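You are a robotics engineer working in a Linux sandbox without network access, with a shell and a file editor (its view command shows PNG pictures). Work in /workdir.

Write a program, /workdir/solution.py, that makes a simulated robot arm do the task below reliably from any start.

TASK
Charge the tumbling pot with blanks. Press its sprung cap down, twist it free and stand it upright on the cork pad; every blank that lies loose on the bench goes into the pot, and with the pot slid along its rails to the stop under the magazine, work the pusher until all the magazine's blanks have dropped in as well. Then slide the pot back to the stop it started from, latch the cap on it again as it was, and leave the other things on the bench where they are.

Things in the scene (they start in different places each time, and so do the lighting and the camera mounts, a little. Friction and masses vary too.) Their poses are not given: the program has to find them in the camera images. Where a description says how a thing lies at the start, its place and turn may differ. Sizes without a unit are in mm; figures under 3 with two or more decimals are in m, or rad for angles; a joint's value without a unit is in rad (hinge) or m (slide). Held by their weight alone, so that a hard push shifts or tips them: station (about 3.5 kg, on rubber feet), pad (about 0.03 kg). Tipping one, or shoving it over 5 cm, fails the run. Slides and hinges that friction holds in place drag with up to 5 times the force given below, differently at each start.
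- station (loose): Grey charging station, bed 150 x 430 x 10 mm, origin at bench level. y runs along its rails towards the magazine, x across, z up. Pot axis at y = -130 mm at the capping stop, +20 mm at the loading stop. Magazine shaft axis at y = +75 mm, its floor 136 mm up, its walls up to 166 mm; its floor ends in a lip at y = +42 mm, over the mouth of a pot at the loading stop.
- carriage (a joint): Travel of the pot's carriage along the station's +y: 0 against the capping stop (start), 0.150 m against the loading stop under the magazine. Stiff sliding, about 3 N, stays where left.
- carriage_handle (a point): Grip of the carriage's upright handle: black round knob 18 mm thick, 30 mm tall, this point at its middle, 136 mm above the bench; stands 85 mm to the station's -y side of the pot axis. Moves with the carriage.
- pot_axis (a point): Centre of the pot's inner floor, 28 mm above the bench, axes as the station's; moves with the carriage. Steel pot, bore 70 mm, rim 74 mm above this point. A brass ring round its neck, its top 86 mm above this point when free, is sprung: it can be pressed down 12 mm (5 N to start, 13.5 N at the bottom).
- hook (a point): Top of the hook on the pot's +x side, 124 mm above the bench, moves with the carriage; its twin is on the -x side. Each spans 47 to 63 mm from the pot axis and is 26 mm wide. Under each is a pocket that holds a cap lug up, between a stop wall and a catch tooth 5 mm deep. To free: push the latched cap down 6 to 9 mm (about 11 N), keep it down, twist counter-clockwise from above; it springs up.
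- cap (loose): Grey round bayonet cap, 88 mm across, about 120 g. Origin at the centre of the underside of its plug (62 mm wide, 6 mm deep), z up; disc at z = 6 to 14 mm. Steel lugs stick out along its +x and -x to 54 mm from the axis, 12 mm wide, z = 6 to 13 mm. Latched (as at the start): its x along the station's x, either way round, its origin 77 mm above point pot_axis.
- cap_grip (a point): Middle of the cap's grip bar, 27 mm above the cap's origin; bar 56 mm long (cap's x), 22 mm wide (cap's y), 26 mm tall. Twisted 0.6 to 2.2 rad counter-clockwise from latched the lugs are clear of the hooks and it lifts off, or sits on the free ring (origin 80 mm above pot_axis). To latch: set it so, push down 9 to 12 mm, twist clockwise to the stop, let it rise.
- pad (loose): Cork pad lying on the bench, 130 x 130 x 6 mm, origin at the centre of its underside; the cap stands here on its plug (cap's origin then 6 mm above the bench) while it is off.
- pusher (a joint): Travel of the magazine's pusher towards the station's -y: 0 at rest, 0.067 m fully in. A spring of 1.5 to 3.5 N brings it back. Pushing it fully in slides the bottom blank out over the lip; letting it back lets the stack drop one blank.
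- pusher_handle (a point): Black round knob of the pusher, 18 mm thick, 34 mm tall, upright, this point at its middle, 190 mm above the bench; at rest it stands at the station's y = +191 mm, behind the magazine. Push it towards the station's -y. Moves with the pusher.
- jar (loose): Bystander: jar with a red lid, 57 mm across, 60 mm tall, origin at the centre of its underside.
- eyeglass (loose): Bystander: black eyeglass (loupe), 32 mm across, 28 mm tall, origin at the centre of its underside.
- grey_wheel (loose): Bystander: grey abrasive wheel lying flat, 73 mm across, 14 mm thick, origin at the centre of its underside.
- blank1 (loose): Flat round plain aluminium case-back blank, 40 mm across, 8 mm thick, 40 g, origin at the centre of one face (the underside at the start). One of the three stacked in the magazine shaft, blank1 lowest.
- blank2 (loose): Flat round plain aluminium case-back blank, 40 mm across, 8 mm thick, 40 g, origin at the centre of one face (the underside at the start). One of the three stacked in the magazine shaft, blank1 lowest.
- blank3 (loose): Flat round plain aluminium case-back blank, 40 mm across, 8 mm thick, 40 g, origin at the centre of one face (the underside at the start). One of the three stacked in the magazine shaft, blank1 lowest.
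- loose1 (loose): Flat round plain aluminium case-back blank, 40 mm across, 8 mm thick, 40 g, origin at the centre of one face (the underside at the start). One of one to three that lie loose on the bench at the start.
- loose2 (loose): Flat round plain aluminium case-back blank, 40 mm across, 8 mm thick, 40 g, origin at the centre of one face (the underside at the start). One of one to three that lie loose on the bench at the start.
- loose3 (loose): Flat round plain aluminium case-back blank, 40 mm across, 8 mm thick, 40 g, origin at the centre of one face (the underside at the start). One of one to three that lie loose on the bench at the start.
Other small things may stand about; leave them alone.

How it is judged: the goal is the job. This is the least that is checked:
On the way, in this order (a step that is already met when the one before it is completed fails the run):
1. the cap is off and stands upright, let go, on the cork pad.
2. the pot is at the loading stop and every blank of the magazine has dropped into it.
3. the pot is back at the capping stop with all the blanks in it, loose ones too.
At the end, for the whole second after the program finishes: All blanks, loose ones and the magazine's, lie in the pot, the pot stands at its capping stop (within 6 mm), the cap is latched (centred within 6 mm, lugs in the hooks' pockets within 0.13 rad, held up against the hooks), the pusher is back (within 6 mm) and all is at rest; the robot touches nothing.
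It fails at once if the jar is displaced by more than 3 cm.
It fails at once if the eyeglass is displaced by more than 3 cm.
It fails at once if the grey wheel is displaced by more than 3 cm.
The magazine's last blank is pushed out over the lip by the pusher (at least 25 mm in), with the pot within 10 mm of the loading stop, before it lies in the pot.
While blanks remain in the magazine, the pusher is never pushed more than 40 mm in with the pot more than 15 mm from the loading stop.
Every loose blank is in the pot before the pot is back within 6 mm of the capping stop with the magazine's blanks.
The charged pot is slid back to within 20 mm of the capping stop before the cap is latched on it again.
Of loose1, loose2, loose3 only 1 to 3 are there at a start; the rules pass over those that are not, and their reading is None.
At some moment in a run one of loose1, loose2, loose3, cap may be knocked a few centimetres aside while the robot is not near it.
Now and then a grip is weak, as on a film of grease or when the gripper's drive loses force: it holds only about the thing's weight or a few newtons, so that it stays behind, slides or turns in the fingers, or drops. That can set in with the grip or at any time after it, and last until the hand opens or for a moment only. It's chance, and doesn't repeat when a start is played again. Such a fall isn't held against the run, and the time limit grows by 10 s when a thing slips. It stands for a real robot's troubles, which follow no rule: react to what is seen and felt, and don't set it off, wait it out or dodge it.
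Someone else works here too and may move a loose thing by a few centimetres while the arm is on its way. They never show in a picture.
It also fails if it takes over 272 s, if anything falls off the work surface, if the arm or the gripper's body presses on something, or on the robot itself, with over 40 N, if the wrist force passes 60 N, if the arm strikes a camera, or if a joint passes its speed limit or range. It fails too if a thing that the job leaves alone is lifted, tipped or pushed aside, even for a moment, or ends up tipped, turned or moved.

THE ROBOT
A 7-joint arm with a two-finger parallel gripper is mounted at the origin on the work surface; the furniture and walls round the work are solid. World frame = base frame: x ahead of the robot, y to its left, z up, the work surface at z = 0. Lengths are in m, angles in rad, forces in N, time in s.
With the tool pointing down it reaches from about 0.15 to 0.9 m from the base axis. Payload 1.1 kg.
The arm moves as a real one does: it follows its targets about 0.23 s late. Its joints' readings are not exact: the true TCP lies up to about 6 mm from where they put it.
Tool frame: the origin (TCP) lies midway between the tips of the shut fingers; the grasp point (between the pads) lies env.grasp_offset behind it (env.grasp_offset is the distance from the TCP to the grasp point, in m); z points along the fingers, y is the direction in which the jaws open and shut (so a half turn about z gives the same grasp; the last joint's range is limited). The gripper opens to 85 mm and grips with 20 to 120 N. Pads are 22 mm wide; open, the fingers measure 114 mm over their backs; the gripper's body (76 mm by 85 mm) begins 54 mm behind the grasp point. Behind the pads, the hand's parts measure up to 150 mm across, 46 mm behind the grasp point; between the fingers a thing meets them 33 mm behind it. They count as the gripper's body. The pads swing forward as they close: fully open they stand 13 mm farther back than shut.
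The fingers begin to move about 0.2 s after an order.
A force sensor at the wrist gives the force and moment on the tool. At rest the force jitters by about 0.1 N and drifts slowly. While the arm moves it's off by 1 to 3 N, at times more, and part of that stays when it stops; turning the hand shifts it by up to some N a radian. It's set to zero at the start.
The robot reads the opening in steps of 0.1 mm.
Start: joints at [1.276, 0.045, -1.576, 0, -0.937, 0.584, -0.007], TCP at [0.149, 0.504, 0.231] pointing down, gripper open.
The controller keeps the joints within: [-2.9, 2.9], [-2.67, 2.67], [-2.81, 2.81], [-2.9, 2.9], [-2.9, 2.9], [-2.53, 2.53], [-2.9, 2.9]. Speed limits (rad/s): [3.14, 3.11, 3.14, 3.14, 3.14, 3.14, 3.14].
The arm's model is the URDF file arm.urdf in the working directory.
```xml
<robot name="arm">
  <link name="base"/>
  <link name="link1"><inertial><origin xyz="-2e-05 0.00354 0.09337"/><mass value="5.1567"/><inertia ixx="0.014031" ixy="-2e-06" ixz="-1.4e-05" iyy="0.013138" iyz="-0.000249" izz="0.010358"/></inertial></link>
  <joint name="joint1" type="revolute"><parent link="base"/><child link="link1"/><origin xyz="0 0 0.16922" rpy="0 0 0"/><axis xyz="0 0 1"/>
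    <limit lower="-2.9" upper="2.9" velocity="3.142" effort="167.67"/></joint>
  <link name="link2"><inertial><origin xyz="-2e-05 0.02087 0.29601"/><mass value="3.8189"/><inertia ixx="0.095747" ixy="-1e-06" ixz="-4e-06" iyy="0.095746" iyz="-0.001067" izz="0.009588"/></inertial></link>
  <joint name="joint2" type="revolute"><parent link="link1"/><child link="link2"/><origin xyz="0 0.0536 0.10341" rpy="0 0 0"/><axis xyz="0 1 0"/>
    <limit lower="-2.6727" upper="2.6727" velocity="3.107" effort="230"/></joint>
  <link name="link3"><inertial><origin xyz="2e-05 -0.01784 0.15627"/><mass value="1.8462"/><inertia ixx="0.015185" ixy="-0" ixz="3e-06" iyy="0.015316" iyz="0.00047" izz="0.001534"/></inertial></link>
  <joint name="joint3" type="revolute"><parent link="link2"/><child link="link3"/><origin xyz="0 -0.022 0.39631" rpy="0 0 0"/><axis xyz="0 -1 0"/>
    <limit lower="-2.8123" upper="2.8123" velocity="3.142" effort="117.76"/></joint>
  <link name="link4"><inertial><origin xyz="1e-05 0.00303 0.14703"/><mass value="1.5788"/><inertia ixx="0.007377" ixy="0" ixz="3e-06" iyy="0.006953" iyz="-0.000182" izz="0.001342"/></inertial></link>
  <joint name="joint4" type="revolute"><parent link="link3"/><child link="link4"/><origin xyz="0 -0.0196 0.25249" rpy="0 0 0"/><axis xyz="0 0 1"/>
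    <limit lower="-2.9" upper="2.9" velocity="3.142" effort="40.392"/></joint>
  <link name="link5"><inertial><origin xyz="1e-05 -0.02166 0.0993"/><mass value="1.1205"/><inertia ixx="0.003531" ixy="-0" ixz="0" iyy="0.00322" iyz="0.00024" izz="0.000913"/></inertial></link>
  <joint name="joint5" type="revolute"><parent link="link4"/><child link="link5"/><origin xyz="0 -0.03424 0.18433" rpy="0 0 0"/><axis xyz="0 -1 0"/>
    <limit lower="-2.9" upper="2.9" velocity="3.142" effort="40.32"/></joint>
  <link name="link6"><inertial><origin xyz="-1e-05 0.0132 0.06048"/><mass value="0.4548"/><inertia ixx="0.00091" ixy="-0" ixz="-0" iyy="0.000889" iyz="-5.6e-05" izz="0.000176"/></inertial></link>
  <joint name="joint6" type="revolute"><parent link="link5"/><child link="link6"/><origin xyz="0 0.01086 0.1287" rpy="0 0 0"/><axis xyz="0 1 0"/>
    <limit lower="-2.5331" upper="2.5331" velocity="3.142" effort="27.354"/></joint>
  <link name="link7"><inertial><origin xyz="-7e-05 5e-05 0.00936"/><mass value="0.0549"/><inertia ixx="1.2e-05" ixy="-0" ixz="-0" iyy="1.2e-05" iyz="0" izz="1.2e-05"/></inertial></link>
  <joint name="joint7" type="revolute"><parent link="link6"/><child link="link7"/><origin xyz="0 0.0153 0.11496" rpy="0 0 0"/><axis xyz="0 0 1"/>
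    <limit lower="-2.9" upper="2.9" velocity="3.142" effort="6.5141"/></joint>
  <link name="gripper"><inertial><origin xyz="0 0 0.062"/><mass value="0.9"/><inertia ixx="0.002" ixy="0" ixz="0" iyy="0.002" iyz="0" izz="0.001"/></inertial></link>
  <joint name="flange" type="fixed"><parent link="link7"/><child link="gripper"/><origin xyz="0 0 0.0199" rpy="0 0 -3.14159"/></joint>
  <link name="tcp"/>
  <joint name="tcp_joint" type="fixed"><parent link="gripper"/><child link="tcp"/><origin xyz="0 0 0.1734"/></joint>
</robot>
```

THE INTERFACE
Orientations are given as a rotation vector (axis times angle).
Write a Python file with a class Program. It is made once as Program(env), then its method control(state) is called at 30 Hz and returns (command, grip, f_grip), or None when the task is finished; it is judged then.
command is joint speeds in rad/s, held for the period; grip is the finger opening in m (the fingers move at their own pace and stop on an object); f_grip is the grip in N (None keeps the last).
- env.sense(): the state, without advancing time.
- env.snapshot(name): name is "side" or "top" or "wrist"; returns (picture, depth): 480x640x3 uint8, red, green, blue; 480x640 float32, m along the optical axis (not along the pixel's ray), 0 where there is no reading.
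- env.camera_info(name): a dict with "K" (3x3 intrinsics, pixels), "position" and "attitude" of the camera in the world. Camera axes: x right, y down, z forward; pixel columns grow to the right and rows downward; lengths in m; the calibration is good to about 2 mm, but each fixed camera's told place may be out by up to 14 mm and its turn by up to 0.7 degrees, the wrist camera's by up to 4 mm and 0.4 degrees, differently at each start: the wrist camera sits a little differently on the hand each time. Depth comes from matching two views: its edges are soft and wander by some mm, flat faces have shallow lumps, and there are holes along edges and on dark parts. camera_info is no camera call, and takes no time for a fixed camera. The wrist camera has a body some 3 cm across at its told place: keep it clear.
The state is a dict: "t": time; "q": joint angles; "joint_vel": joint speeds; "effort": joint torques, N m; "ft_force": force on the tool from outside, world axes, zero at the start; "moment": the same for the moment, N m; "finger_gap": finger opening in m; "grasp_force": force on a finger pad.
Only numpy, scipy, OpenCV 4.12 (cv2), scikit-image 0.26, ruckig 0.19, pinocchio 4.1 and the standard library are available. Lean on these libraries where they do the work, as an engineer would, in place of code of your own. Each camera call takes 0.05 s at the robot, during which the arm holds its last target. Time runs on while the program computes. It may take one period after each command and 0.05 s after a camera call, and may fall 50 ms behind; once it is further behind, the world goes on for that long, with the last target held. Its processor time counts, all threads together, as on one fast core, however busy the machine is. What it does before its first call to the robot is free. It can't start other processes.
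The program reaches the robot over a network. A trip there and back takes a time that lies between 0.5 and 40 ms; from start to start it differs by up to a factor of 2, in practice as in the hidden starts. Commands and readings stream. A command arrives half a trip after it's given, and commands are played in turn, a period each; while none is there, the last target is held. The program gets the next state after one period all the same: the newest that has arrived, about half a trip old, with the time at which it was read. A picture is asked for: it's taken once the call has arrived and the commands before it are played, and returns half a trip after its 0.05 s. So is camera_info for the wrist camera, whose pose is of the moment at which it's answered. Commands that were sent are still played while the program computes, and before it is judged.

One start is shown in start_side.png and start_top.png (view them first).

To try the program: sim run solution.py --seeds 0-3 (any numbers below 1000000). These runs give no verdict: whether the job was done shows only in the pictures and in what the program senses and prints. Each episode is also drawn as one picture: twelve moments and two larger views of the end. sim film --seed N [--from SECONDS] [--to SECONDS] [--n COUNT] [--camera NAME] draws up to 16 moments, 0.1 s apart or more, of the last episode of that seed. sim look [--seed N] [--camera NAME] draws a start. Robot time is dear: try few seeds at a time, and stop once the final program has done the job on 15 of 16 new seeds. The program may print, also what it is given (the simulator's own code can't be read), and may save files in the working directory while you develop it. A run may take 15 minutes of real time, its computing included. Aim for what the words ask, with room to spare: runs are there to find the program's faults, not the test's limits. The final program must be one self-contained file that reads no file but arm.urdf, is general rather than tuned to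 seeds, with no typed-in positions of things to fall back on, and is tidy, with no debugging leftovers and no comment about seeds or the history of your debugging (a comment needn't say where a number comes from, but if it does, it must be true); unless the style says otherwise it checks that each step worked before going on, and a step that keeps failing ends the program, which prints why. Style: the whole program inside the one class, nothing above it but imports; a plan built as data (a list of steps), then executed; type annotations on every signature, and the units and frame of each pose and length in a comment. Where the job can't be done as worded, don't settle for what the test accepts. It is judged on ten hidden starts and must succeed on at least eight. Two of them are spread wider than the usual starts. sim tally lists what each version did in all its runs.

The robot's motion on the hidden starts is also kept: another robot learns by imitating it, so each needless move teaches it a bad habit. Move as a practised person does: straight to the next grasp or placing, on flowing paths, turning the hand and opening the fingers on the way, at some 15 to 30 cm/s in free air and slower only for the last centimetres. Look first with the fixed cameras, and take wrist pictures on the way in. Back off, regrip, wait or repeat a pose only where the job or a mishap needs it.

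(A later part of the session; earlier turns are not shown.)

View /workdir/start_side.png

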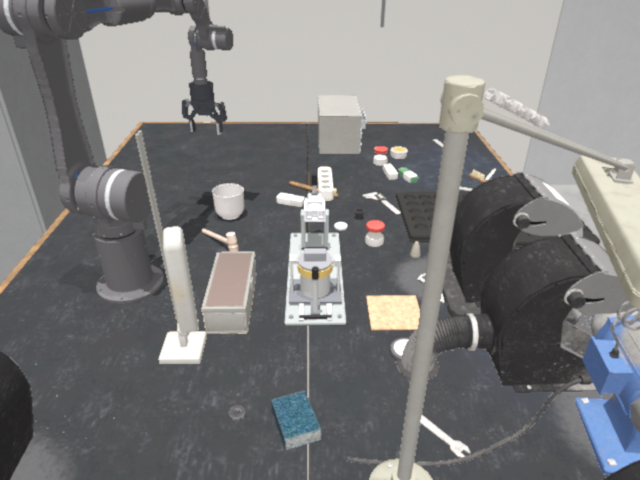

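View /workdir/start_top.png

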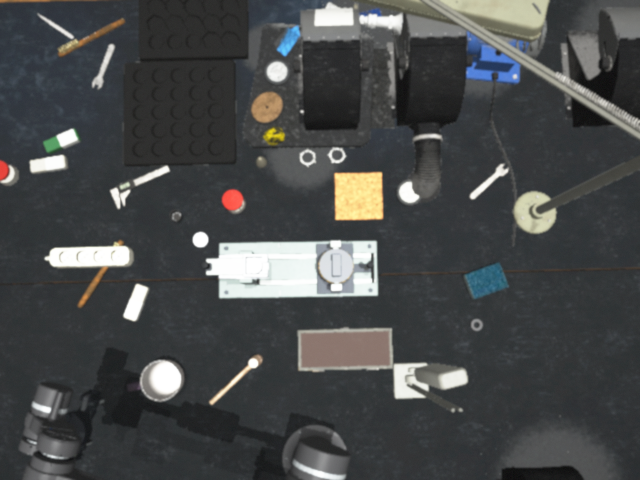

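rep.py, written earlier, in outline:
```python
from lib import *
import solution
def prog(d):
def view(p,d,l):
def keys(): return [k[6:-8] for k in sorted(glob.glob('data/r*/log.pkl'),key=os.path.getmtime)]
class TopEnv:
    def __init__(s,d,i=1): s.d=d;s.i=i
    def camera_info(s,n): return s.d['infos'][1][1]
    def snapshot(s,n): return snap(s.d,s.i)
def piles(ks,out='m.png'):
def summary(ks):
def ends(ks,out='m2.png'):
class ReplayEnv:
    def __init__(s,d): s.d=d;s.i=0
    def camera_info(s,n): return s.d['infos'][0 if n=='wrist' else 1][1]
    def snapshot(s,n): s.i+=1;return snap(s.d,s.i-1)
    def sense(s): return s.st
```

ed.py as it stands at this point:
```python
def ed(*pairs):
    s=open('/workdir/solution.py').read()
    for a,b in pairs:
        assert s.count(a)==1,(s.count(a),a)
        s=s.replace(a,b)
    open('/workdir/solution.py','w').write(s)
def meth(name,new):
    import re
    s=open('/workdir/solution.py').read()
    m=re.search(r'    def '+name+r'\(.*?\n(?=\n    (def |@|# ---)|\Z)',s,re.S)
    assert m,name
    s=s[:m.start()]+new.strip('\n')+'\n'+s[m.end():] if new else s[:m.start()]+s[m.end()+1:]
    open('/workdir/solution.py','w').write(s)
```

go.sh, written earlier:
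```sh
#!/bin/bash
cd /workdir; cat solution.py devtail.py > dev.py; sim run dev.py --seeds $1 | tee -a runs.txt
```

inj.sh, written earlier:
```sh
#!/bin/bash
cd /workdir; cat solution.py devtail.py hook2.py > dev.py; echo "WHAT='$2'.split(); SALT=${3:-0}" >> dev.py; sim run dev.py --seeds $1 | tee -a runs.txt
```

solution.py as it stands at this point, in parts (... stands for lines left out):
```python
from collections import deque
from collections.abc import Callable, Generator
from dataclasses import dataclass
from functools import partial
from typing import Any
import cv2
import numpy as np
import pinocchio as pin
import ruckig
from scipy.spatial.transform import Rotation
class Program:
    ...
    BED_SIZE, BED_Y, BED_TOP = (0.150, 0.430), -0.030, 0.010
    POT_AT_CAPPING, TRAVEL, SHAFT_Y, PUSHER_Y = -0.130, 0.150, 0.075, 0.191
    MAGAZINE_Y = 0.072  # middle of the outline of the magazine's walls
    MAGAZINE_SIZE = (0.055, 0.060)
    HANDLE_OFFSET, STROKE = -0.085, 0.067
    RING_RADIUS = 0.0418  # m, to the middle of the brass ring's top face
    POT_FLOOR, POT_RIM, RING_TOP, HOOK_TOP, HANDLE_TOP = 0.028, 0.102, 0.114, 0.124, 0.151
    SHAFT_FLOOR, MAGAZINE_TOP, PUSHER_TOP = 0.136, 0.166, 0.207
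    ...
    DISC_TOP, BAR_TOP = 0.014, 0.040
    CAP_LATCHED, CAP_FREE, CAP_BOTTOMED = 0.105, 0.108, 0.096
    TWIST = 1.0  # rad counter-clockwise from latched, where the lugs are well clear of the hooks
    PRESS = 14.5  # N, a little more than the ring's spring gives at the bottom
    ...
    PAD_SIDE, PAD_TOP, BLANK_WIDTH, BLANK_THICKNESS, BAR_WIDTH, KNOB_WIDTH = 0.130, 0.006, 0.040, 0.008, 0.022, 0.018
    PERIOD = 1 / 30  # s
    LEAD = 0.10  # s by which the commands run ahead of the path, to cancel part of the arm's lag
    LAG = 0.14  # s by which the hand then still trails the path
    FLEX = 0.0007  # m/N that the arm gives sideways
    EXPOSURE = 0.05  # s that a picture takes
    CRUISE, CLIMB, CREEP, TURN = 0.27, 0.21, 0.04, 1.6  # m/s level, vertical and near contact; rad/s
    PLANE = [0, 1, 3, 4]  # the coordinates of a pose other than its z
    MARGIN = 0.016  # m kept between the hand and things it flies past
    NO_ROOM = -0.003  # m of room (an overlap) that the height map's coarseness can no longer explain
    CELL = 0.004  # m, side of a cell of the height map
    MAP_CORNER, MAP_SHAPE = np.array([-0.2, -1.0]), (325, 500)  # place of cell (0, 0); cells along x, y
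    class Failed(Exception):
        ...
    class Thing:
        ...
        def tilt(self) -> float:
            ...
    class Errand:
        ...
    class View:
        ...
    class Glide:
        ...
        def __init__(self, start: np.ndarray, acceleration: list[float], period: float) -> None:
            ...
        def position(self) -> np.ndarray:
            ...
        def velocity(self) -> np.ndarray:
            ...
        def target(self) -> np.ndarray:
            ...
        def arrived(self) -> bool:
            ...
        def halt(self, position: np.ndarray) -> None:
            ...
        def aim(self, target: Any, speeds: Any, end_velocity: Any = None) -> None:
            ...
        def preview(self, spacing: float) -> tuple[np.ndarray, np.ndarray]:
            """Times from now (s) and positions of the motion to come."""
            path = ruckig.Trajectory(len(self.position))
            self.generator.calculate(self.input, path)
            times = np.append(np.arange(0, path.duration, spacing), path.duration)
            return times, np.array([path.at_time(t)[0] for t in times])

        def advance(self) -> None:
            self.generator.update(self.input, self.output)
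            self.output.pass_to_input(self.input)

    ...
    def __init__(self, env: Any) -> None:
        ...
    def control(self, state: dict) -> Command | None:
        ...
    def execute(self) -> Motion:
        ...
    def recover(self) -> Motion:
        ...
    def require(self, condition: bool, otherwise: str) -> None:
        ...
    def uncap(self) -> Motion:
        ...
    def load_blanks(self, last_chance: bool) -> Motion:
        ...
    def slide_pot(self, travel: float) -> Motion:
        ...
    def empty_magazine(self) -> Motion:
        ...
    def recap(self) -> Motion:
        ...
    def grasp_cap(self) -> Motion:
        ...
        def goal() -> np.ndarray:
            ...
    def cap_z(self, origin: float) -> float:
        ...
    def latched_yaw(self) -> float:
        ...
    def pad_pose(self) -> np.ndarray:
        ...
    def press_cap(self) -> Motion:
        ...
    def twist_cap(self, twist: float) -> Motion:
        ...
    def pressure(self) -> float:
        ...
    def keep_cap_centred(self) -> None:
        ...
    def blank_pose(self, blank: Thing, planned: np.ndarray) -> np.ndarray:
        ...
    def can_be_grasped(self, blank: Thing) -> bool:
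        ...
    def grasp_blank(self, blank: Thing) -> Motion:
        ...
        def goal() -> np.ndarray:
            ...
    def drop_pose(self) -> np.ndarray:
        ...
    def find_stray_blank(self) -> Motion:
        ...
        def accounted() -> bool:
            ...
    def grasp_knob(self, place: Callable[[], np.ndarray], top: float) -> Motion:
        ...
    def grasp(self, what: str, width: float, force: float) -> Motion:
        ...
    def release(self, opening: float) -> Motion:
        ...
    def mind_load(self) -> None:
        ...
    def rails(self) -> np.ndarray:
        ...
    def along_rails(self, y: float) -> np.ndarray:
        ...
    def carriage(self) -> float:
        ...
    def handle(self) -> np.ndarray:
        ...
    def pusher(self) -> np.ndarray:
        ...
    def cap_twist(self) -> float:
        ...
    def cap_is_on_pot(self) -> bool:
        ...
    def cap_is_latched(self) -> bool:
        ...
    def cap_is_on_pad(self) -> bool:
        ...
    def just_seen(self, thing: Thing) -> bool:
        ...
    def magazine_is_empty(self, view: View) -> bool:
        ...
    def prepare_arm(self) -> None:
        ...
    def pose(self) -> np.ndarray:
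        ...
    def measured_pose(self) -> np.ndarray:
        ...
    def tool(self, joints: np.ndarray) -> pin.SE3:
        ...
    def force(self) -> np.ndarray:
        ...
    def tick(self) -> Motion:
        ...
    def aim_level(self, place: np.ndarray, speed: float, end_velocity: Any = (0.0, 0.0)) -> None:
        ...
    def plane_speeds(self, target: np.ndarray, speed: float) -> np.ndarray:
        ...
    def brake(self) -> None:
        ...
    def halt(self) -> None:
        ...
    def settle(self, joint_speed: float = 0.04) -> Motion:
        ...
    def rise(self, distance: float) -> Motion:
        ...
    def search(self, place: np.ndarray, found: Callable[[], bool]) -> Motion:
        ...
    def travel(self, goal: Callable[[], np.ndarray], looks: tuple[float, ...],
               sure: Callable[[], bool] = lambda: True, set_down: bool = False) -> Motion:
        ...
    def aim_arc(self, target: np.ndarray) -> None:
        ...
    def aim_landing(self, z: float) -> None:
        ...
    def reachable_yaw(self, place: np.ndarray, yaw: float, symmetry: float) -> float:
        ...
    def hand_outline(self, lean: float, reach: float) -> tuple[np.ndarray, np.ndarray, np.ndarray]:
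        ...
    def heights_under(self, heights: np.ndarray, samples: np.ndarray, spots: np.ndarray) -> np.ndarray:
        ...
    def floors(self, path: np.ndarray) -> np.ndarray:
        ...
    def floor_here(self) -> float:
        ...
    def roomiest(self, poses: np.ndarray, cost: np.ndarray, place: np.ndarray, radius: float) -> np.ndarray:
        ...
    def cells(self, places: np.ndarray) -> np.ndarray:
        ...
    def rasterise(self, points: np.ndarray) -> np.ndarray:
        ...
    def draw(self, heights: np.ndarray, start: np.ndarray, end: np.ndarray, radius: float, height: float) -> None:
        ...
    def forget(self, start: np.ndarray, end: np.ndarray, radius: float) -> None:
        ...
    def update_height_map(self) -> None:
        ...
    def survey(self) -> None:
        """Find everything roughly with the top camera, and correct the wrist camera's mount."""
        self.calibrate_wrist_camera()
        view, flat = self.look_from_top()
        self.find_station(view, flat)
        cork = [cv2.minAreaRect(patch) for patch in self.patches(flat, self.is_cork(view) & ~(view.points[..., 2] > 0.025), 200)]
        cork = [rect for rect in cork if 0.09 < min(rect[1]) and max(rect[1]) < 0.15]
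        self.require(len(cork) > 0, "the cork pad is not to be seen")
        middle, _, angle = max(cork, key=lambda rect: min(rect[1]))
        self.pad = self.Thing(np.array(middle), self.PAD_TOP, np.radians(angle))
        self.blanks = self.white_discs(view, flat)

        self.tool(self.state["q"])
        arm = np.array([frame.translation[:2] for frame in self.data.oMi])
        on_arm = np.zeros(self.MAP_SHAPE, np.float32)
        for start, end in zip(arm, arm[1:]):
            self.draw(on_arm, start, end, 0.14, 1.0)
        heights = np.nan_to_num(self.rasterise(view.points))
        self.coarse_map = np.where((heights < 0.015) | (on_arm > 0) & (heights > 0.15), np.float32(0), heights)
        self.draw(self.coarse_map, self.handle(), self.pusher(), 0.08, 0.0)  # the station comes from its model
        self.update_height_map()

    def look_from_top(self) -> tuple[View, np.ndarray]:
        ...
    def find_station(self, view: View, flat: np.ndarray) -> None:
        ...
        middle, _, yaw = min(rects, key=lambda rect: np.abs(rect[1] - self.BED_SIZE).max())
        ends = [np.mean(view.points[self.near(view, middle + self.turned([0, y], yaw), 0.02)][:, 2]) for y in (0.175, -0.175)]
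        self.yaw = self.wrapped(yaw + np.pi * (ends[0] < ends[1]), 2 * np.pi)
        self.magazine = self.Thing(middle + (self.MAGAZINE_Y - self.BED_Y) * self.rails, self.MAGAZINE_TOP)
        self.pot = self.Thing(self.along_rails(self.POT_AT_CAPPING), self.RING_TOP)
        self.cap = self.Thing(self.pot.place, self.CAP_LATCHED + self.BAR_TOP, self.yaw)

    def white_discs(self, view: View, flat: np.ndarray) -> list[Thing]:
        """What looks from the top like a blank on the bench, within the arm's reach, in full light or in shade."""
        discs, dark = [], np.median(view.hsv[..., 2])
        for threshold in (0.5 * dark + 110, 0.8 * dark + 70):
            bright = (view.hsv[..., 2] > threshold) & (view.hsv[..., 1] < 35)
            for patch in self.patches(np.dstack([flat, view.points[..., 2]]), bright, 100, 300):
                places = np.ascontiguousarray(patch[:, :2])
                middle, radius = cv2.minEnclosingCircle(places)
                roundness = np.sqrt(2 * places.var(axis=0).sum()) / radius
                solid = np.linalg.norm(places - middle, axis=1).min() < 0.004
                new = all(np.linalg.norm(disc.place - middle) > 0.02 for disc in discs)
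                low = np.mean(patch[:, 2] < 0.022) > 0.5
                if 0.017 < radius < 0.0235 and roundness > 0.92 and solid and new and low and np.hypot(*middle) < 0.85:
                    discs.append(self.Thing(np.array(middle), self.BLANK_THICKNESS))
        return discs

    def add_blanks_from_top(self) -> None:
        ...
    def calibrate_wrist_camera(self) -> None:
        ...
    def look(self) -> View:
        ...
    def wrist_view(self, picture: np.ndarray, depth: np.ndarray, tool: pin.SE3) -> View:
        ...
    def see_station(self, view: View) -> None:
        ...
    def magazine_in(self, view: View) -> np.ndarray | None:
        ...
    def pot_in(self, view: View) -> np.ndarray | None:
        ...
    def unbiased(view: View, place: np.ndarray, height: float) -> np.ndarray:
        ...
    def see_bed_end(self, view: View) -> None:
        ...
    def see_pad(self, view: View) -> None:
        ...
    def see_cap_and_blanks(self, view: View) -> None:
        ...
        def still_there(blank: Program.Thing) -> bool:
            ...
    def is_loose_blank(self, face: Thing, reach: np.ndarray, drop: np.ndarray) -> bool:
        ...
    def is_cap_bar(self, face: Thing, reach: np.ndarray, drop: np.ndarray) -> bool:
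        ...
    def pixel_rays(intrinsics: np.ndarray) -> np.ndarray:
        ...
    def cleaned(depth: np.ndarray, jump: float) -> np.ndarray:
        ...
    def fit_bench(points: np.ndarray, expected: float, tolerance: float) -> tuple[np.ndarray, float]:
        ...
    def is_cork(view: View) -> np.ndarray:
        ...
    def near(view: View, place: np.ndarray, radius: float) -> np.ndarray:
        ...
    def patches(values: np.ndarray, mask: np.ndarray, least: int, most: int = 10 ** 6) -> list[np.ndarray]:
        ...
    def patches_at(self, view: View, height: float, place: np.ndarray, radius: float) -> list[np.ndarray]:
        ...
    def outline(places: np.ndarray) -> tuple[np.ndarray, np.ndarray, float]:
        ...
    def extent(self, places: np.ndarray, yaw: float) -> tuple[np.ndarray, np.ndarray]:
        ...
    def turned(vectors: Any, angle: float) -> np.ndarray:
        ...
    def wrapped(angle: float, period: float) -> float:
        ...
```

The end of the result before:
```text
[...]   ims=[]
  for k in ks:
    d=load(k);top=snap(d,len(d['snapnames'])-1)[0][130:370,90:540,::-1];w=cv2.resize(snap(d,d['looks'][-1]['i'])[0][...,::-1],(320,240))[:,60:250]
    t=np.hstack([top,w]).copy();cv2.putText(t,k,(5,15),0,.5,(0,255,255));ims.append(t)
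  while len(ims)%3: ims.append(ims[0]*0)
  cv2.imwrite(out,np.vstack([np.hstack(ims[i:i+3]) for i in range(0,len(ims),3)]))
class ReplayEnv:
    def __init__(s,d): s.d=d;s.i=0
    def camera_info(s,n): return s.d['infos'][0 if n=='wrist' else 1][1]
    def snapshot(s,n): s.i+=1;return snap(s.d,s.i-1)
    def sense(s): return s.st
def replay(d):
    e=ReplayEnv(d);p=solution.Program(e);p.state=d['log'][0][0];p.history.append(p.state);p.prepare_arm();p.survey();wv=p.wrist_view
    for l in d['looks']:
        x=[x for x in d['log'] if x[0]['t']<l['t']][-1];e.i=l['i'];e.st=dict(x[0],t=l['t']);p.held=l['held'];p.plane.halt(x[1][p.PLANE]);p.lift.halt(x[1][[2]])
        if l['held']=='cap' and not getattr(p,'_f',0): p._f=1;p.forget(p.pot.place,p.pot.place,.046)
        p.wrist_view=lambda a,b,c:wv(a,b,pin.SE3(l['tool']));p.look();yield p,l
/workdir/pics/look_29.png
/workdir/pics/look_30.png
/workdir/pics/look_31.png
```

```bash
cd /workdir && cat > pt.py <<'E'
from rep import *
fs=open('looks.txt').read().split()
print(cv2.imread(fs[0]).shape)
ims=[]
for s in (100,116,125,134,135,142,144,101):
    im=cv2.imread(fs[s-100]);hsv=cv2.cvtColor(im,cv2.COLOR_BGR2HSV)
    m=cv2.inRange(hsv,(8,50,90),(35,255,255))
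    a=im[110:390,80:560].copy();b=a.copy();b[m[110:390,80:560]>0]=(0,0,255)
    ims.append(np.hstack([a,b]))
    mm=m>0;print(s,np.median(hsv[...,2]),np.percentile(hsv[mm],[5,25,50,75,95],axis=0).T.tolist())
cv2.imwrite('m.png',np.vstack([np.hstack(ims[i:i+2]) for i in range(0,8,2)]))
E
python3 pt.py
```

View /workdir/m.png

```text
(480, 640, 3)
100 69.0 [[8.0, 11.0, 15.0, 23.0, 26.0], [51.0, 55.0, 62.0, 113.0, 136.0], [93.0, 108.0, 149.0, 193.0, 255.0]]
116 65.0 [[8.0, 12.0, 15.0, 24.0, 26.0], [50.0, 55.0, 99.0, 115.0, 147.0], [93.0, 115.0, 152.0, 243.0, 255.0]]
125 64.0 [[9.0, 10.0, 16.0, 24.0, 26.0], [51.0, 54.0, 66.0, 113.0, 139.0], [92.0, 112.0, 141.0, 196.0, 255.0]]
134 64.0 [[9.0, 11.0, 15.0, 24.0, 26.0], [52.0, 61.0, 67.0, 111.0, 142.0], [105.0, 145.0, 160.0, 212.0, 255.0]]
135 73.0 [[10.0, 11.0, 18.0, 24.0, 27.0], [51.0, 58.0, 69.0, 96.0, 131.0], [94.0, 151.0, 184.0, 239.0, 255.0]]
142 66.0 [[9.0, 10.0, 16.0, 24.0, 26.0], [52.0, 58.0, 63.0, 124.0, 146.0], [97.0, 137.0, 155.0, 208.0, 255.0]]
144 66.0 [[8.0, 14.0, 21.0, 24.0, 26.0], [51.0, 56.0, 98.0, 110.0, 144.0], [95.0, 121.0, 164.0, 254.0, 255.0]]
101 61.0 [[8.0, 10.0, 15.0, 24.0, 26.0], [50.0, 60.0, 72.0, 117.0, 147.0], [105.0, 149.0, 155.0, 216.0, 255.0]]
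```

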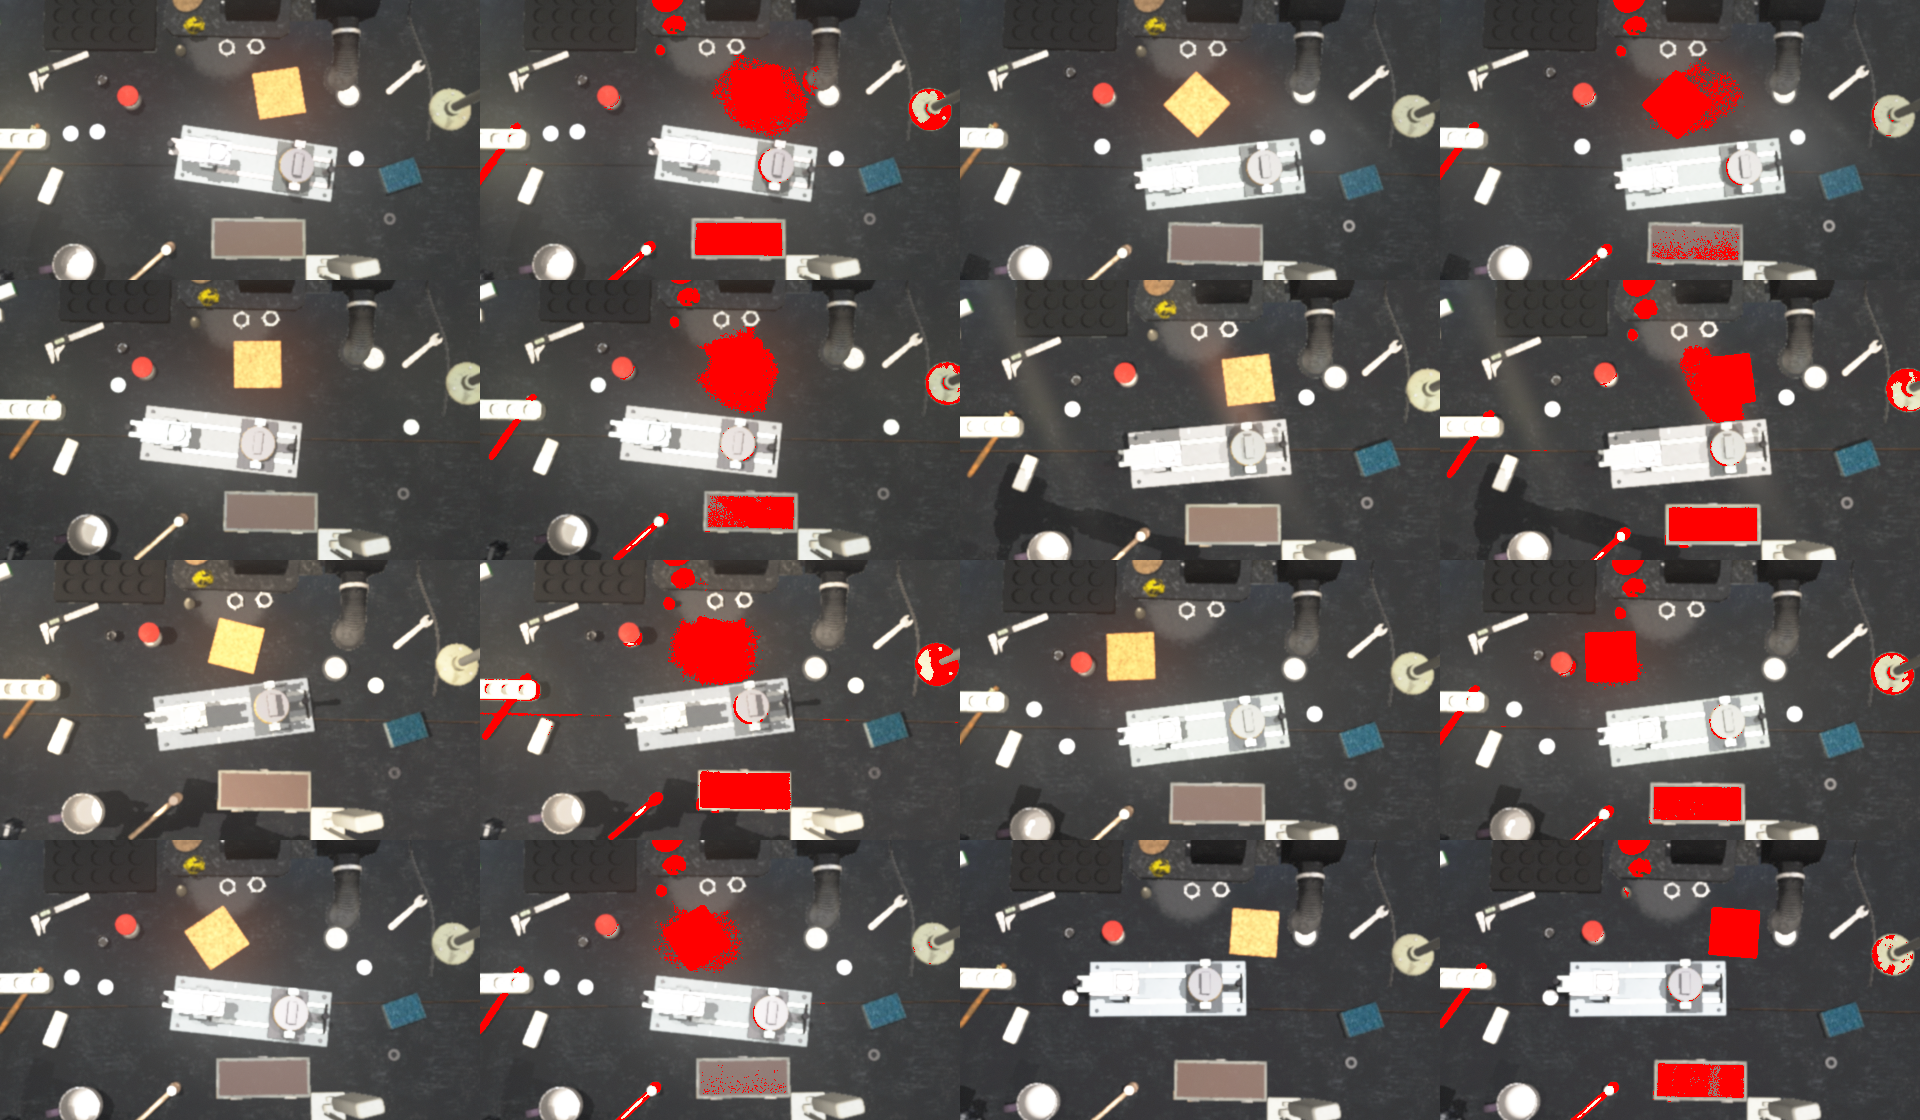

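```bash
cd /workdir && cat > pt.py <<'E'
from rep import *
fs=open('looks.txt').read().split()
for s,f in enumerate(fs):
    im=cv2.imread(f);hsv=cv2.cvtColor(im,cv2.COLOR_BGR2HSV)
    m=cv2.inRange(hsv,(17,60,150),(35,255,255));n,l,st,c=cv2.connectedComponentsWithStats(m)
    ok=[i for i in range(1,n) if 1500<st[i,4]<3200 and c[i][1]<260];i=ok[0]
    core=cv2.erode(np.uint8(l==i),np.ones((3,3)))>0
    ring=(cv2.dilate(np.uint8(l==i),np.ones((21,21)))>0)&~(cv2.dilate(np.uint8(l==i),np.ones((7,7)))>0)&(hsv[...,1]>50)&(hsv[...,0]<35)
    print(100+s,len(ok),st[i,4],int(np.median(hsv[...,2])),'pad',np.percentile(hsv[core],[1,50,99],axis=0).T.astype(int).tolist(),'glow',ring.sum(),np.percentile(hsv[ring],[50,99],axis=0).T.astype(int).tolist() if ring.sum()>20 else '')
E
python3 pt.py
```

```text
100 1 2101 69 pad [[21, 23, 26], [104, 118, 130], [252, 254, 255]] glow 1593 [[8, 10], [63, 80], [95, 106]]
101 1 2083 61 pad [[21, 24, 27], [93, 111, 125], [252, 254, 255]] glow 0 
102 1 2095 71 pad [[19, 23, 26], [85, 100, 114], [249, 254, 255]] glow 0 
103 1 2170 62 pad [[22, 25, 28], [75, 96, 115], [253, 255, 255]] glow 0 
104 1 2165 66 pad [[20, 23, 25], [95, 108, 120], [250, 254, 255]] glow 0 
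105 1 2142 58 pad [[21, 23, 26], [105, 117, 128], [251, 254, 255]] glow 0 
106 1 2142 69 pad [[17, 27, 29], [74, 97, 137], [232, 255, 255]] glow 0 
107 1 2141 63 pad [[21, 24, 27], [88, 106, 122], [249, 254, 255]] glow 0 
108 1 2309 64 pad [[21, 26, 29], [88, 104, 127], [246, 255, 255]] glow 0 
109 1 2157 61 pad [[20, 24, 27], [91, 108, 124], [251, 254, 255]] glow 0 
110 1 2084 66 pad [[22, 25, 28], [85, 104, 121], [253, 255, 255]] glow 31 [[14, 15], [128, 144], [141, 215]]
111 1 1958 70 pad [[17, 26, 28], [95, 106, 142], [239, 255, 255]] glow 4 
112 1 2129 67 pad [[19, 23, 26], [106, 120, 135], [249, 254, 255]] glow 0 
113 1 2099 63 pad [[19, 23, 26], [101, 116, 129], [247, 253, 255]] glow 0 
114 1 2178 62 pad [[22, 25, 27], [94, 108, 122], [252, 254, 255]] glow 0 
115 1 2106 67 pad [[20, 23, 26], [102, 116, 128], [251, 254, 255]] glow 0 
116 1 2164 65 pad [[20, 25, 27], [91, 110, 129], [253, 255, 255]] glow 970 [[8, 10], [58, 77], [93, 103]]
117 1 2136 68 pad [[21, 23, 25], [108, 120, 130], [248, 253, 254]] glow 0 
118 1 2160 62 pad [[22, 24, 27], [96, 108, 121], [251, 254, 255]] glow 0 
119 1 2159 64 pad [[22, 24, 27], [85, 99, 114], [251, 254, 255]] glow 0 
120 1 2156 60 pad [[21, 25, 28], [74, 98, 118], [252, 255, 255]] glow 0 
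121 1 2050 75 pad [[19, 23, 25], [88, 102, 117], [252, 254, 255]] glow 0 
122 1 2096 64 pad [[19, 22, 25], [94, 108, 121], [251, 254, 255]] glow 848 [[7, 9], [57, 75], [99, 109]]
123 1 2191 68 pad [[23, 26, 28], [78, 93, 109], [254, 255, 255]] glow 0 
124 1 2009 61 pad [[17, 21, 23], [103, 117, 129], [246, 253, 255]] glow 0 
125 1 2131 64 pad [[20, 24, 26], [101, 117, 132], [252, 254, 255]] glow 1325 [[9, 12], [67, 78], [94, 113]]
126 1 2153 61 pad [[20, 23, 26], [90, 106, 121], [251, 254, 255]] glow 0 
127 1 2165 66 pad [[21, 24, 27], [83, 99, 113], [253, 255, 255]] glow 0 
128 1 2148 67 pad [[19, 22, 25], [101, 116, 130], [245, 253, 255]] glow 0 
129 1 2191 62 pad [[21, 23, 26], [108, 121, 133], [250, 254, 255]] glow 0 
130 1 2086 62 pad [[18, 22, 25], [95, 112, 126], [244, 253, 255]] glow 0 
131 1 2026 64 pad [[19, 22, 25], [106, 117, 131], [252, 254, 255]] glow 0 
132 1 2062 64 pad [[21, 26, 27], [93, 105, 127], [251, 255, 255]] glow 9 
133 1 2092 69 pad [[20, 23, 26], [89, 106, 121], [252, 255, 255]] glow 391 [[5, 8], [53, 58], [92, 98]]
134 1 2210 64 pad [[21, 24, 27], [95, 111, 125], [252, 254, 255]] glow 819 [[9, 11], [68, 86], [113, 127]]
135 1 2155 73 pad [[25, 27, 29], [91, 106, 120], [255, 255, 255]] glow 1230 [[11, 13], [56, 66], [96, 108]]
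136 1 2130 63 pad [[21, 25, 28], [78, 100, 118], [253, 255, 255]] glow 243 [[7, 10], [53, 58], [105, 112]]
137 1 2093 64 pad [[18, 22, 26], [103, 118, 134], [250, 254, 255]] glow 0 
138 1 2085 73 pad [[19, 23, 26], [92, 107, 123], [252, 254, 255]] glow 599 [[5, 7], [56, 68], [100, 111]]
139 1 2123 72 pad [[20, 23, 26], [92, 106, 121], [249, 254, 255]] glow 0 
140 1 2188 69 pad [[21, 24, 27], [78, 97, 114], [252, 255, 255]] glow 0 
141 1 2208 66 pad [[23, 26, 28], [94, 108, 120], [254, 255, 255]] glow 0 
142 1 2146 66 pad [[20, 23, 26], [114, 127, 140], [251, 254, 255]] glow 734 [[7, 11], [55, 65], [85, 94]]
143 1 2120 67 pad [[21, 24, 27], [97, 112, 124], [252, 254, 255]] glow 1 
144 1 2147 66 pad [[21, 24, 28], [88, 107, 125], [252, 255, 255]] glow 1236 [[7, 10], [57, 69], [95, 106]]
145 1 2161 58 pad [[22, 24, 27], [99, 112, 124], [252, 254, 255]] glow 0 
146 1 2062 71 pad [[19, 22, 24], [101, 112, 122], [249, 253, 255]] glow 0 
147 1 2139 58 pad [[20, 24, 27], [93, 110, 126], [252, 255, 255]] glow 0
```

```bash
cd /workdir && cat > e8.py <<'E'
from ed import *
ed(('''        cork = [cv2.minAreaRect(patch) for patch in self.patches(flat, self.is_cork(view) & ~(view.points[..., 2] > 0.025), 200)]
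        cork = [rect for rect in cork if 0.09 < min(rect[1]) and max(rect[1]) < 0.15]
        self.require(len(cork) > 0, "the cork pad is not to be seen")
        middle, _, angle = max(cork, key=lambda rect: min(rect[1]))
        self.pad = self.Thing(np.array(middle), self.PAD_TOP, np.radians(angle))
''','''        self.find_pad(view, flat)
'''),
('''    def white_discs(self''','''    def find_pad(self, view: View, flat: np.ndarray) -> None:
        """The pad is the cork-coloured square; several brightnesses are tried, as it casts a glow on the bench."""
        cork = self.is_cork(view) & ~(view.points[..., 2] > 0.025)
        rects = [self.outline(patch) for least in (190, 140, 0)
                 for patch in self.patches(flat, cork & (view.hsv[..., 2] > least), 200)]
        rects = [rect for rect in rects if 0.09 < rect[1][0] and rect[1][1] < 0.15]
        self.require(len(rects) > 0, "the cork pad is not to be seen")
        middle, _, yaw = min(rects, key=lambda rect: np.abs(rect[1] - self.PAD_SIDE).sum())
        self.pad = self.Thing(middle, self.PAD_TOP, yaw)

    def white_discs(self'''),
('''            path = ruckig.Trajectory(len(self.position))
            self.generator.calculate(self.input, path)
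''','''            path = ruckig.Trajectory(len(self.position))
            self.solve(partial(self.generator.calculate, self.input, path))
'''),
('''            self.generator.update(self.input, self.output)
            self.output.pass_to_input(self.input)
''','''            self.solve(partial(self.generator.update, self.input, self.output))
            self.output.pass_to_input(self.input)

        def solve(self, calculation: Callable[[], Any]) -> None:
            """Run a calculation with the coordinates in step or, where Ruckig finds no such motion, each on its own."""
            try:
                calculation()
            except ruckig.RuckigError:
                self.input.synchronization = ruckig.Synchronization.No
                calculation()
                self.input.synchronization = ruckig.Synchronization.Phase
'''))
E
python3 e8.py; cat > pt.py <<'E'
from rep import *
fs=open('looks.txt').read().split()
d=load(keys()[-1]);p=solution.Program(TopEnv(d));p.state=d['log'][0][0];v,flat=p.look_from_top()
for s,f in enumerate(fs):
    hsv=cv2.cvtColor(cv2.imread(f),cv2.COLOR_BGR2HSV);V=p.View(np.dstack([flat,0*flat[...,0]]),hsv,None,0,None)
    p.find_pad(V,flat)
    r=[p.outline(x) for x in p.patches(flat,p.is_cork(V)&(hsv[...,2]>200),1500)];r=min(r,key=lambda r:abs(r[1]-.13).sum())
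    print(100+s,p.pad.place.round(3),((p.pad.place-r[0])*1e3).round(1),r[1].round(3))
E
python3 pt.py | awk '{printf "%s | ",$0} NR%2==0{print ""}'
cat > fz.py <<'E'
import numpy as np,solution,ruckig
G=solution.Program.Glide;rng=np.random.default_rng(1);n=bad=0;jump=0
for dof,acc in ((4,[.8,.8,5,2]),(1,[.9])):
  for ep in range(2500):
    g=G(rng.normal(size=dof)*.3,acc,1/30);t=g.position+rng.normal(size=dof)*.1*(rng.random(dof)<.7)
    for i in range(120):
        r=rng.random()
        if r<.3: t=t+rng.normal(size=dof)*10**rng.uniform(-7,-2)*(rng.random(dof)<.7)
        if r>.97: t=g.position+.25*g.velocity
        if r>.995: g.halt(g.position-.14*g.velocity)
        sp=np.array([.27,.2,1.6,.8][:dof])*rng.choice([1,1,1,1,.15]) if i%10==0 else sp
        ev=(rng.random()<.2)*sp*.2*rng.normal(size=dof).clip(-1,1)*([1,1,0,0][:dof]) if i%10==0 else ev
        g.aim(t,sp,ev);a=g.position;v=g.velocity
        try: g.preview(.3) if i%3==0 else 0; g.advance()
        except Exception as e: bad+=1;print(str(e)[:200]);break
        n+=1;jump=max(jump,(abs(g.velocity-v)*30/acc).max())
print(n,bad,jump)
E
python3 fz.py | tail -20
```

```text
100 [ 0.666 -0.132] [-0.   0.2] [0.131 0.132] | 101 [ 0.669 -0.175] [-0.1 -0.1] [0.13 0.13] | 
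102 [ 0.656 -0.152] [ 0. -0.] [0.132 0.132] | 103 [0.632 0.036] [-0.1  0. ] [0.13  0.131] | 
104 [ 0.691 -0.238] [ 0.1 -0.1] [0.133 0.135] | 105 [ 0.678 -0.13 ] [0.2 0. ] [0.131 0.132] | 
106 [ 0.616 -0.111] [0.3 0.2] [0.131 0.133] | 107 [ 0.663 -0.092] [-0.1  0.1] [0.131 0.132] | 
108 [0.642 0.095] [ 0.  -0.1] [0.132 0.132] | 109 [0.651 0.015] [ 0.2 -0.3] [0.132 0.133] | 
110 [0.663 0.138] [-0.2 -0. ] [0.131 0.132] | 111 [ 0.609 -0.084] [-0.3  0.2] [0.132 0.135] | 
112 [ 0.64  -0.087] [0. 0.] [0.132 0.132] | 113 [0.683 0.006] [ 0.2 -0.1] [0.13  0.131] | 
114 [ 0.679 -0.025] [-0. -0.] [0.132 0.132] | 115 [ 0.663 -0.001] [ 0.  -0.1] [0.131 0.132] | 
116 [ 0.632 -0.017] [-0.   0.2] [0.133 0.133] | 117 [0.67  0.055] [-0.1 -0.2] [0.13 0.13] | 
118 [ 0.654 -0.183] [ 0.2 -0.1] [0.13  0.131] | 119 [ 0.677 -0.132] [-0.   0.3] [0.131 0.131] | 
120 [ 0.682 -0.151] [ 0.1 -0. ] [0.132 0.132] | 121 [0.619 0.113] [-0.2 -0.1] [0.13 0.13] | 
122 [0.688 0.003] [-0.2 -0. ] [0.133 0.133] | 123 [0.66  0.081] [ 0.1 -0.1] [0.132 0.132] | 
124 [ 0.657 -0.11 ] [-0.1  0. ] [0.13  0.131] | 125 [ 0.689 -0.074] [ 0. -0.] [0.13 0.13] | 
126 [0.649 0.109] [-0.3 -0.1] [0.132 0.133] | 127 [ 0.689 -0.074] [-0.  -0.1] [0.133 0.133] | 
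128 [0.681 0.122] [0.3 0. ] [0.131 0.132] | 129 [ 0.645 -0.003] [ 0.  -0.3] [0.132 0.132] | 
130 [0.677 0.125] [-0.   0.2] [0.131 0.131] | 131 [0.673 0.012] [-0.  0.] [0.13 0.13] | 
132 [0.664 0.121] [-0.  -0.1] [0.131 0.132] | 133 [ 0.659 -0.113] [-0.1 -0.1] [0.131 0.132] | 
134 [ 0.647 -0.158] [-0.1  0. ] [0.133 0.133] | 135 [ 0.684 -0.014] [-0.1 -0.3] [0.131 0.131] | 
136 [0.66  0.044] [-0.2 -0. ] [0.131 0.131] | 137 [ 0.69  -0.081] [-0.2  0.1] [0.133 0.133] | 
138 [0.642 0.08 ] [-0.1  0.1] [0.131 0.132] | 139 [0.622 0.158] [ 0.  -0.1] [0.131 0.131] | 
140 [0.644 0.014] [-0.2  0.1] [0.133 0.133] | 141 [ 0.608 -0.146] [-0.1  0.1] [0.132 0.132] | 
142 [0.649 0.166] [ 0.  -0.2] [0.131 0.132] | 143 [ 0.694 -0.08 ] [-0.  -0.2] [0.131 0.131] | 
144 [0.649 0.039] [0.5 0.1] [0.132 0.132] | 145 [0.652 0.038] [-0.1 -0.2] [0.13  0.131] | 
146 [0.641 0.021] [-0.2 -0.2] [0.13 0.13] | 147 [0.643 0.003] [-0.9  0.7] [0.13  0.132] | 

[ruckig] current acceleration -nan of DoF 1 should be a valid number.

[ruckig] error in step 1, dof: 0 input: 
inp.synchronization = Synchronization.No
inp.current_position = [0.1301731251764425]
inp.current_velocity = [-0.02335785714287492]
inp.current_acceleration = 
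599888 2 1.0000000000000018
```

```bash
cd /workdir && sed -i 's/print(str(e)\[:200\]);break/print(e,getattr(g,"prev",None));break/; s/a=g.position;v=g.velocity/a=g.position;v=g.velocity;g.prev,g.cur=getattr(g,"cur",None),repr(g.input)/' fz.py && python3 fz.py
```

```text

[ruckig] current acceleration -nan of DoF 1 should be a valid number. 
inp.synchronization = Synchronization.Phase
inp.current_position = [0.05233389481840191, -0.1622751866146859, 0.887086974330591, -0.3512951073409449]
inp.current_velocity = [-1.378634415396281e-26, 7.536620838411925e-13, 1.203706215242022e-35, 0]
inp.current_acceleration = [-4.135903062765138e-25, 0, 0, 0]
inp.target_position = [0.05233389481840191, -0.1622751866145226, 0.887086974330591, -0.3512951073409449]
inp.target_velocity = [0, 0, -0, -0]
inp.target_acceleration = [0, 0, 0, 0]
inp.max_velocity = [0.27, 0.2, 1.6, 0.8]
inp.max_acceleration = [0.8, 0.8, 5, 2]
inp.max_jerk = [5.600000000000001, 5.600000000000001, 35, 14]
inp.max_position = [inf, inf, inf, inf]
inp.min_position = [-inf, -inf, -inf, -inf]


[ruckig] error in step 1, dof: 0 input: 
inp.synchronization = Synchronization.No
inp.current_position = [0.1301731251764425]
inp.current_velocity = [-0.02335785714287492]
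inp.current_acceleration = [0.8970000000001248]
inp.target_position = [0.1639642928378988]
inp.target_velocity = [0]
inp.target_acceleration = [0]
inp.max_velocity = [0.0405]
inp.max_acceleration = [0.9]
inp.max_jerk = [6.3]
inp.max_position = [inf]
inp.min_position = [-inf]
 
inp.synchronization = Synchronization.Phase
inp.current_position = [0.1314516967183932]
inp.current_velocity = [-0.05335714285715872]
inp.current_acceleration = [0.8999999999998615]
inp.target_position = [0.1593559763138268]
inp.target_velocity = [0]
inp.target_acceleration = [0]
inp.max_velocity = [0.0405]
inp.max_acceleration = [0.9]
inp.max_jerk = [6.3]
inp.max_position = [inf]
inp.min_position = [-inf]

599888 2 1.0000000000000018
```

```bash
cd /workdir && cat > e9.py <<'E'
from ed import *
ed(('''            self.solve(partial(self.generator.update, self.input, self.output))
            self.output.pass_to_input(self.input)
''','''            self.solve(partial(self.generator.update, self.input, self.output))
            if np.isfinite(self.output.new_acceleration).all():
                self.output.pass_to_input(self.input)
'''),
('''            """Run a calculation with the coordinates in step or, where Ruckig finds no such motion, each on its own."""
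''','''            """Run a calculation; where Ruckig finds no motion, round the state and let each coordinate go its own way."""
'''),
('''                self.input.synchronization = ruckig.Synchronization.No
''','''                self.input.current_velocity = list(self.velocity.round(4))
                self.input.current_acceleration = list(np.round(self.input.current_acceleration, 2))
                self.input.synchronization = ruckig.Synchronization.No
'''))
E
python3 e9.py; for s in 1 2 3; do sed "s/default_rng(1)/default_rng($s)/" fz.py > fz$s.py; python3 fz$s.py | tail -32 & done; wait; rm fz?.py
```

```bash
cd /workdir && cat go.sh inj.sh hook2.py; ./go.sh 100,101,109,121 2>&1 | tail -40
```

```text
600000 0 1.0000000000000018
600000 0 1.0000000000000022
600000 0 1.0000000000000022
```

```text
#!/bin/bash
cd /workdir; cat solution.py devtail.py > dev.py; sim run dev.py --seeds $1 | tee -a runs.txt
#!/bin/bash
cd /workdir; cat solution.py devtail.py hook2.py > dev.py; echo "WHAT='$2'.split(); SALT=${3:-0}" >> dev.py; sim run dev.py --seeds $1 | tee -a runs.txt
    def hook(s): s.carry=None; s.drops={'cap':0,'blank':0}; s.until=-1; s.rng=None; s.armed=True
    def tick(s):
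        for c in super().tick():
            if s.rng is None: s.rng=np.random.default_rng(int(abs(s.mount[0])*1e7)+SALT)
            if s.held in('cap','blank'):
                if s.carry is None:
                    goal=s.pad.place if s.held=='cap' and s.blanks and s.fill<.004 else s.pot.place
                    s.carry=(s.pose[:2],np.linalg.norm(goal-s.pose[:2])*s.rng.uniform(.2,.95))
                    s.go=s.armed and s.held in WHAT and s.drops[s.held]<3 and s.carry[1]>.02; s.armed=not s.go
                if s.go and np.linalg.norm(s.pose[:2]-s.carry[0])>s.carry[1]*.7:
                    s.go=False; s.until=s.state['t']+.14; s.drops[s.held]+=1; s.gap=s.state['finger_gap']+.012; print('inject',s.held,round(s.state['t'],1),s.pose.round(3))
            else: s.carry=None
            yield (c[0],s.gap,c[2]) if s.state['t']<s.until else c
seed 100: ran (67.85 s, 0.07 s of it while the program computed)
  peaks (forces smoothed over 0.04 s; joint_speed as a share of its limit): {'wrist_N': 31.25, 'joint_speed': 0.49}; upsets: ['cap knocked at 11.6 s']
  printed:
    key 0.3373_-0.0109
    mount [ 0.0797  0.0102 -0.1407] blanks 3
    At 6.9 s, trying to stand the cap on the pad: the hand has caught on something.
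    At 7.7 s, trying to stand the cap on the pad: the hand has caught on something.
    At 19.4 s, trying to put the loose blanks into the pot: no blank is to be seen in the pot.
    At 30.2 s, trying to put the loose blanks into the pot: no blank is to be seen in the pot.
    Done: the pot is charged and capped.
seed 101: ran (49.15 s, 0.05 s of it while the program computed)
  peaks (forces smoothed over 0.04 s; joint_speed as a share of its limit): {'wrist_N': 25.25, 'joint_speed': 0.48}; upsets: ['loose2 knocked at 29.5 s']
  printed:
    key 0.3443_0.0039
    mount [ 0.0788  0.0096 -0.1403] blanks 1
    At 39.7 s, trying to latch the cap on the pot: the cap has slipped from the fingers.
    Done: the pot is charged and capped.
seed 109: ran (51.44 s)
  peaks (forces smoothed over 0.04 s; joint_speed as a share of its limit): {'wrist_N': 22.44, 'joint_speed': 0.48}
  printed:
    key 0.3472_-0.0068
    mount [ 0.0762  0.0063 -0.1411] blanks 1
    At 7.0 s, trying to stand the cap on the pad: the cap has slipped from the fingers.
    At 41.8 s, trying to latch the cap on the pot: the cap has slipped from the fingers.
    Done: the pot is charged and capped.
seed 121: ran (59.53 s, 0.1 s of it while the program computed)
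  peaks (forces smoothed over 0.04 s; joint_speed as a share of its limit): {'wrist_N': 30.79, 'joint_speed': 0.43}; upsets: ['pad was moved 15 mm at 8.7 s']
  printed:
    key 0.3253_0.0057
    mount [ 0.0746  0.0073 -0.1393] blanks 3
    At 7.0 s, trying to stand the cap on the pad: the hand has caught on something.
    Done: the pot is charged and capped.
seed 100 drawn, picture: /workdir/pics/film_26_100.png
seed 101 drawn, picture: /workdir/pics/film_26_101.png
seed 109 drawn, picture: /workdir/pics/film_26_109.png
seed 121 drawn, picture: /workdir/pics/film_26_121.png
4 run
```

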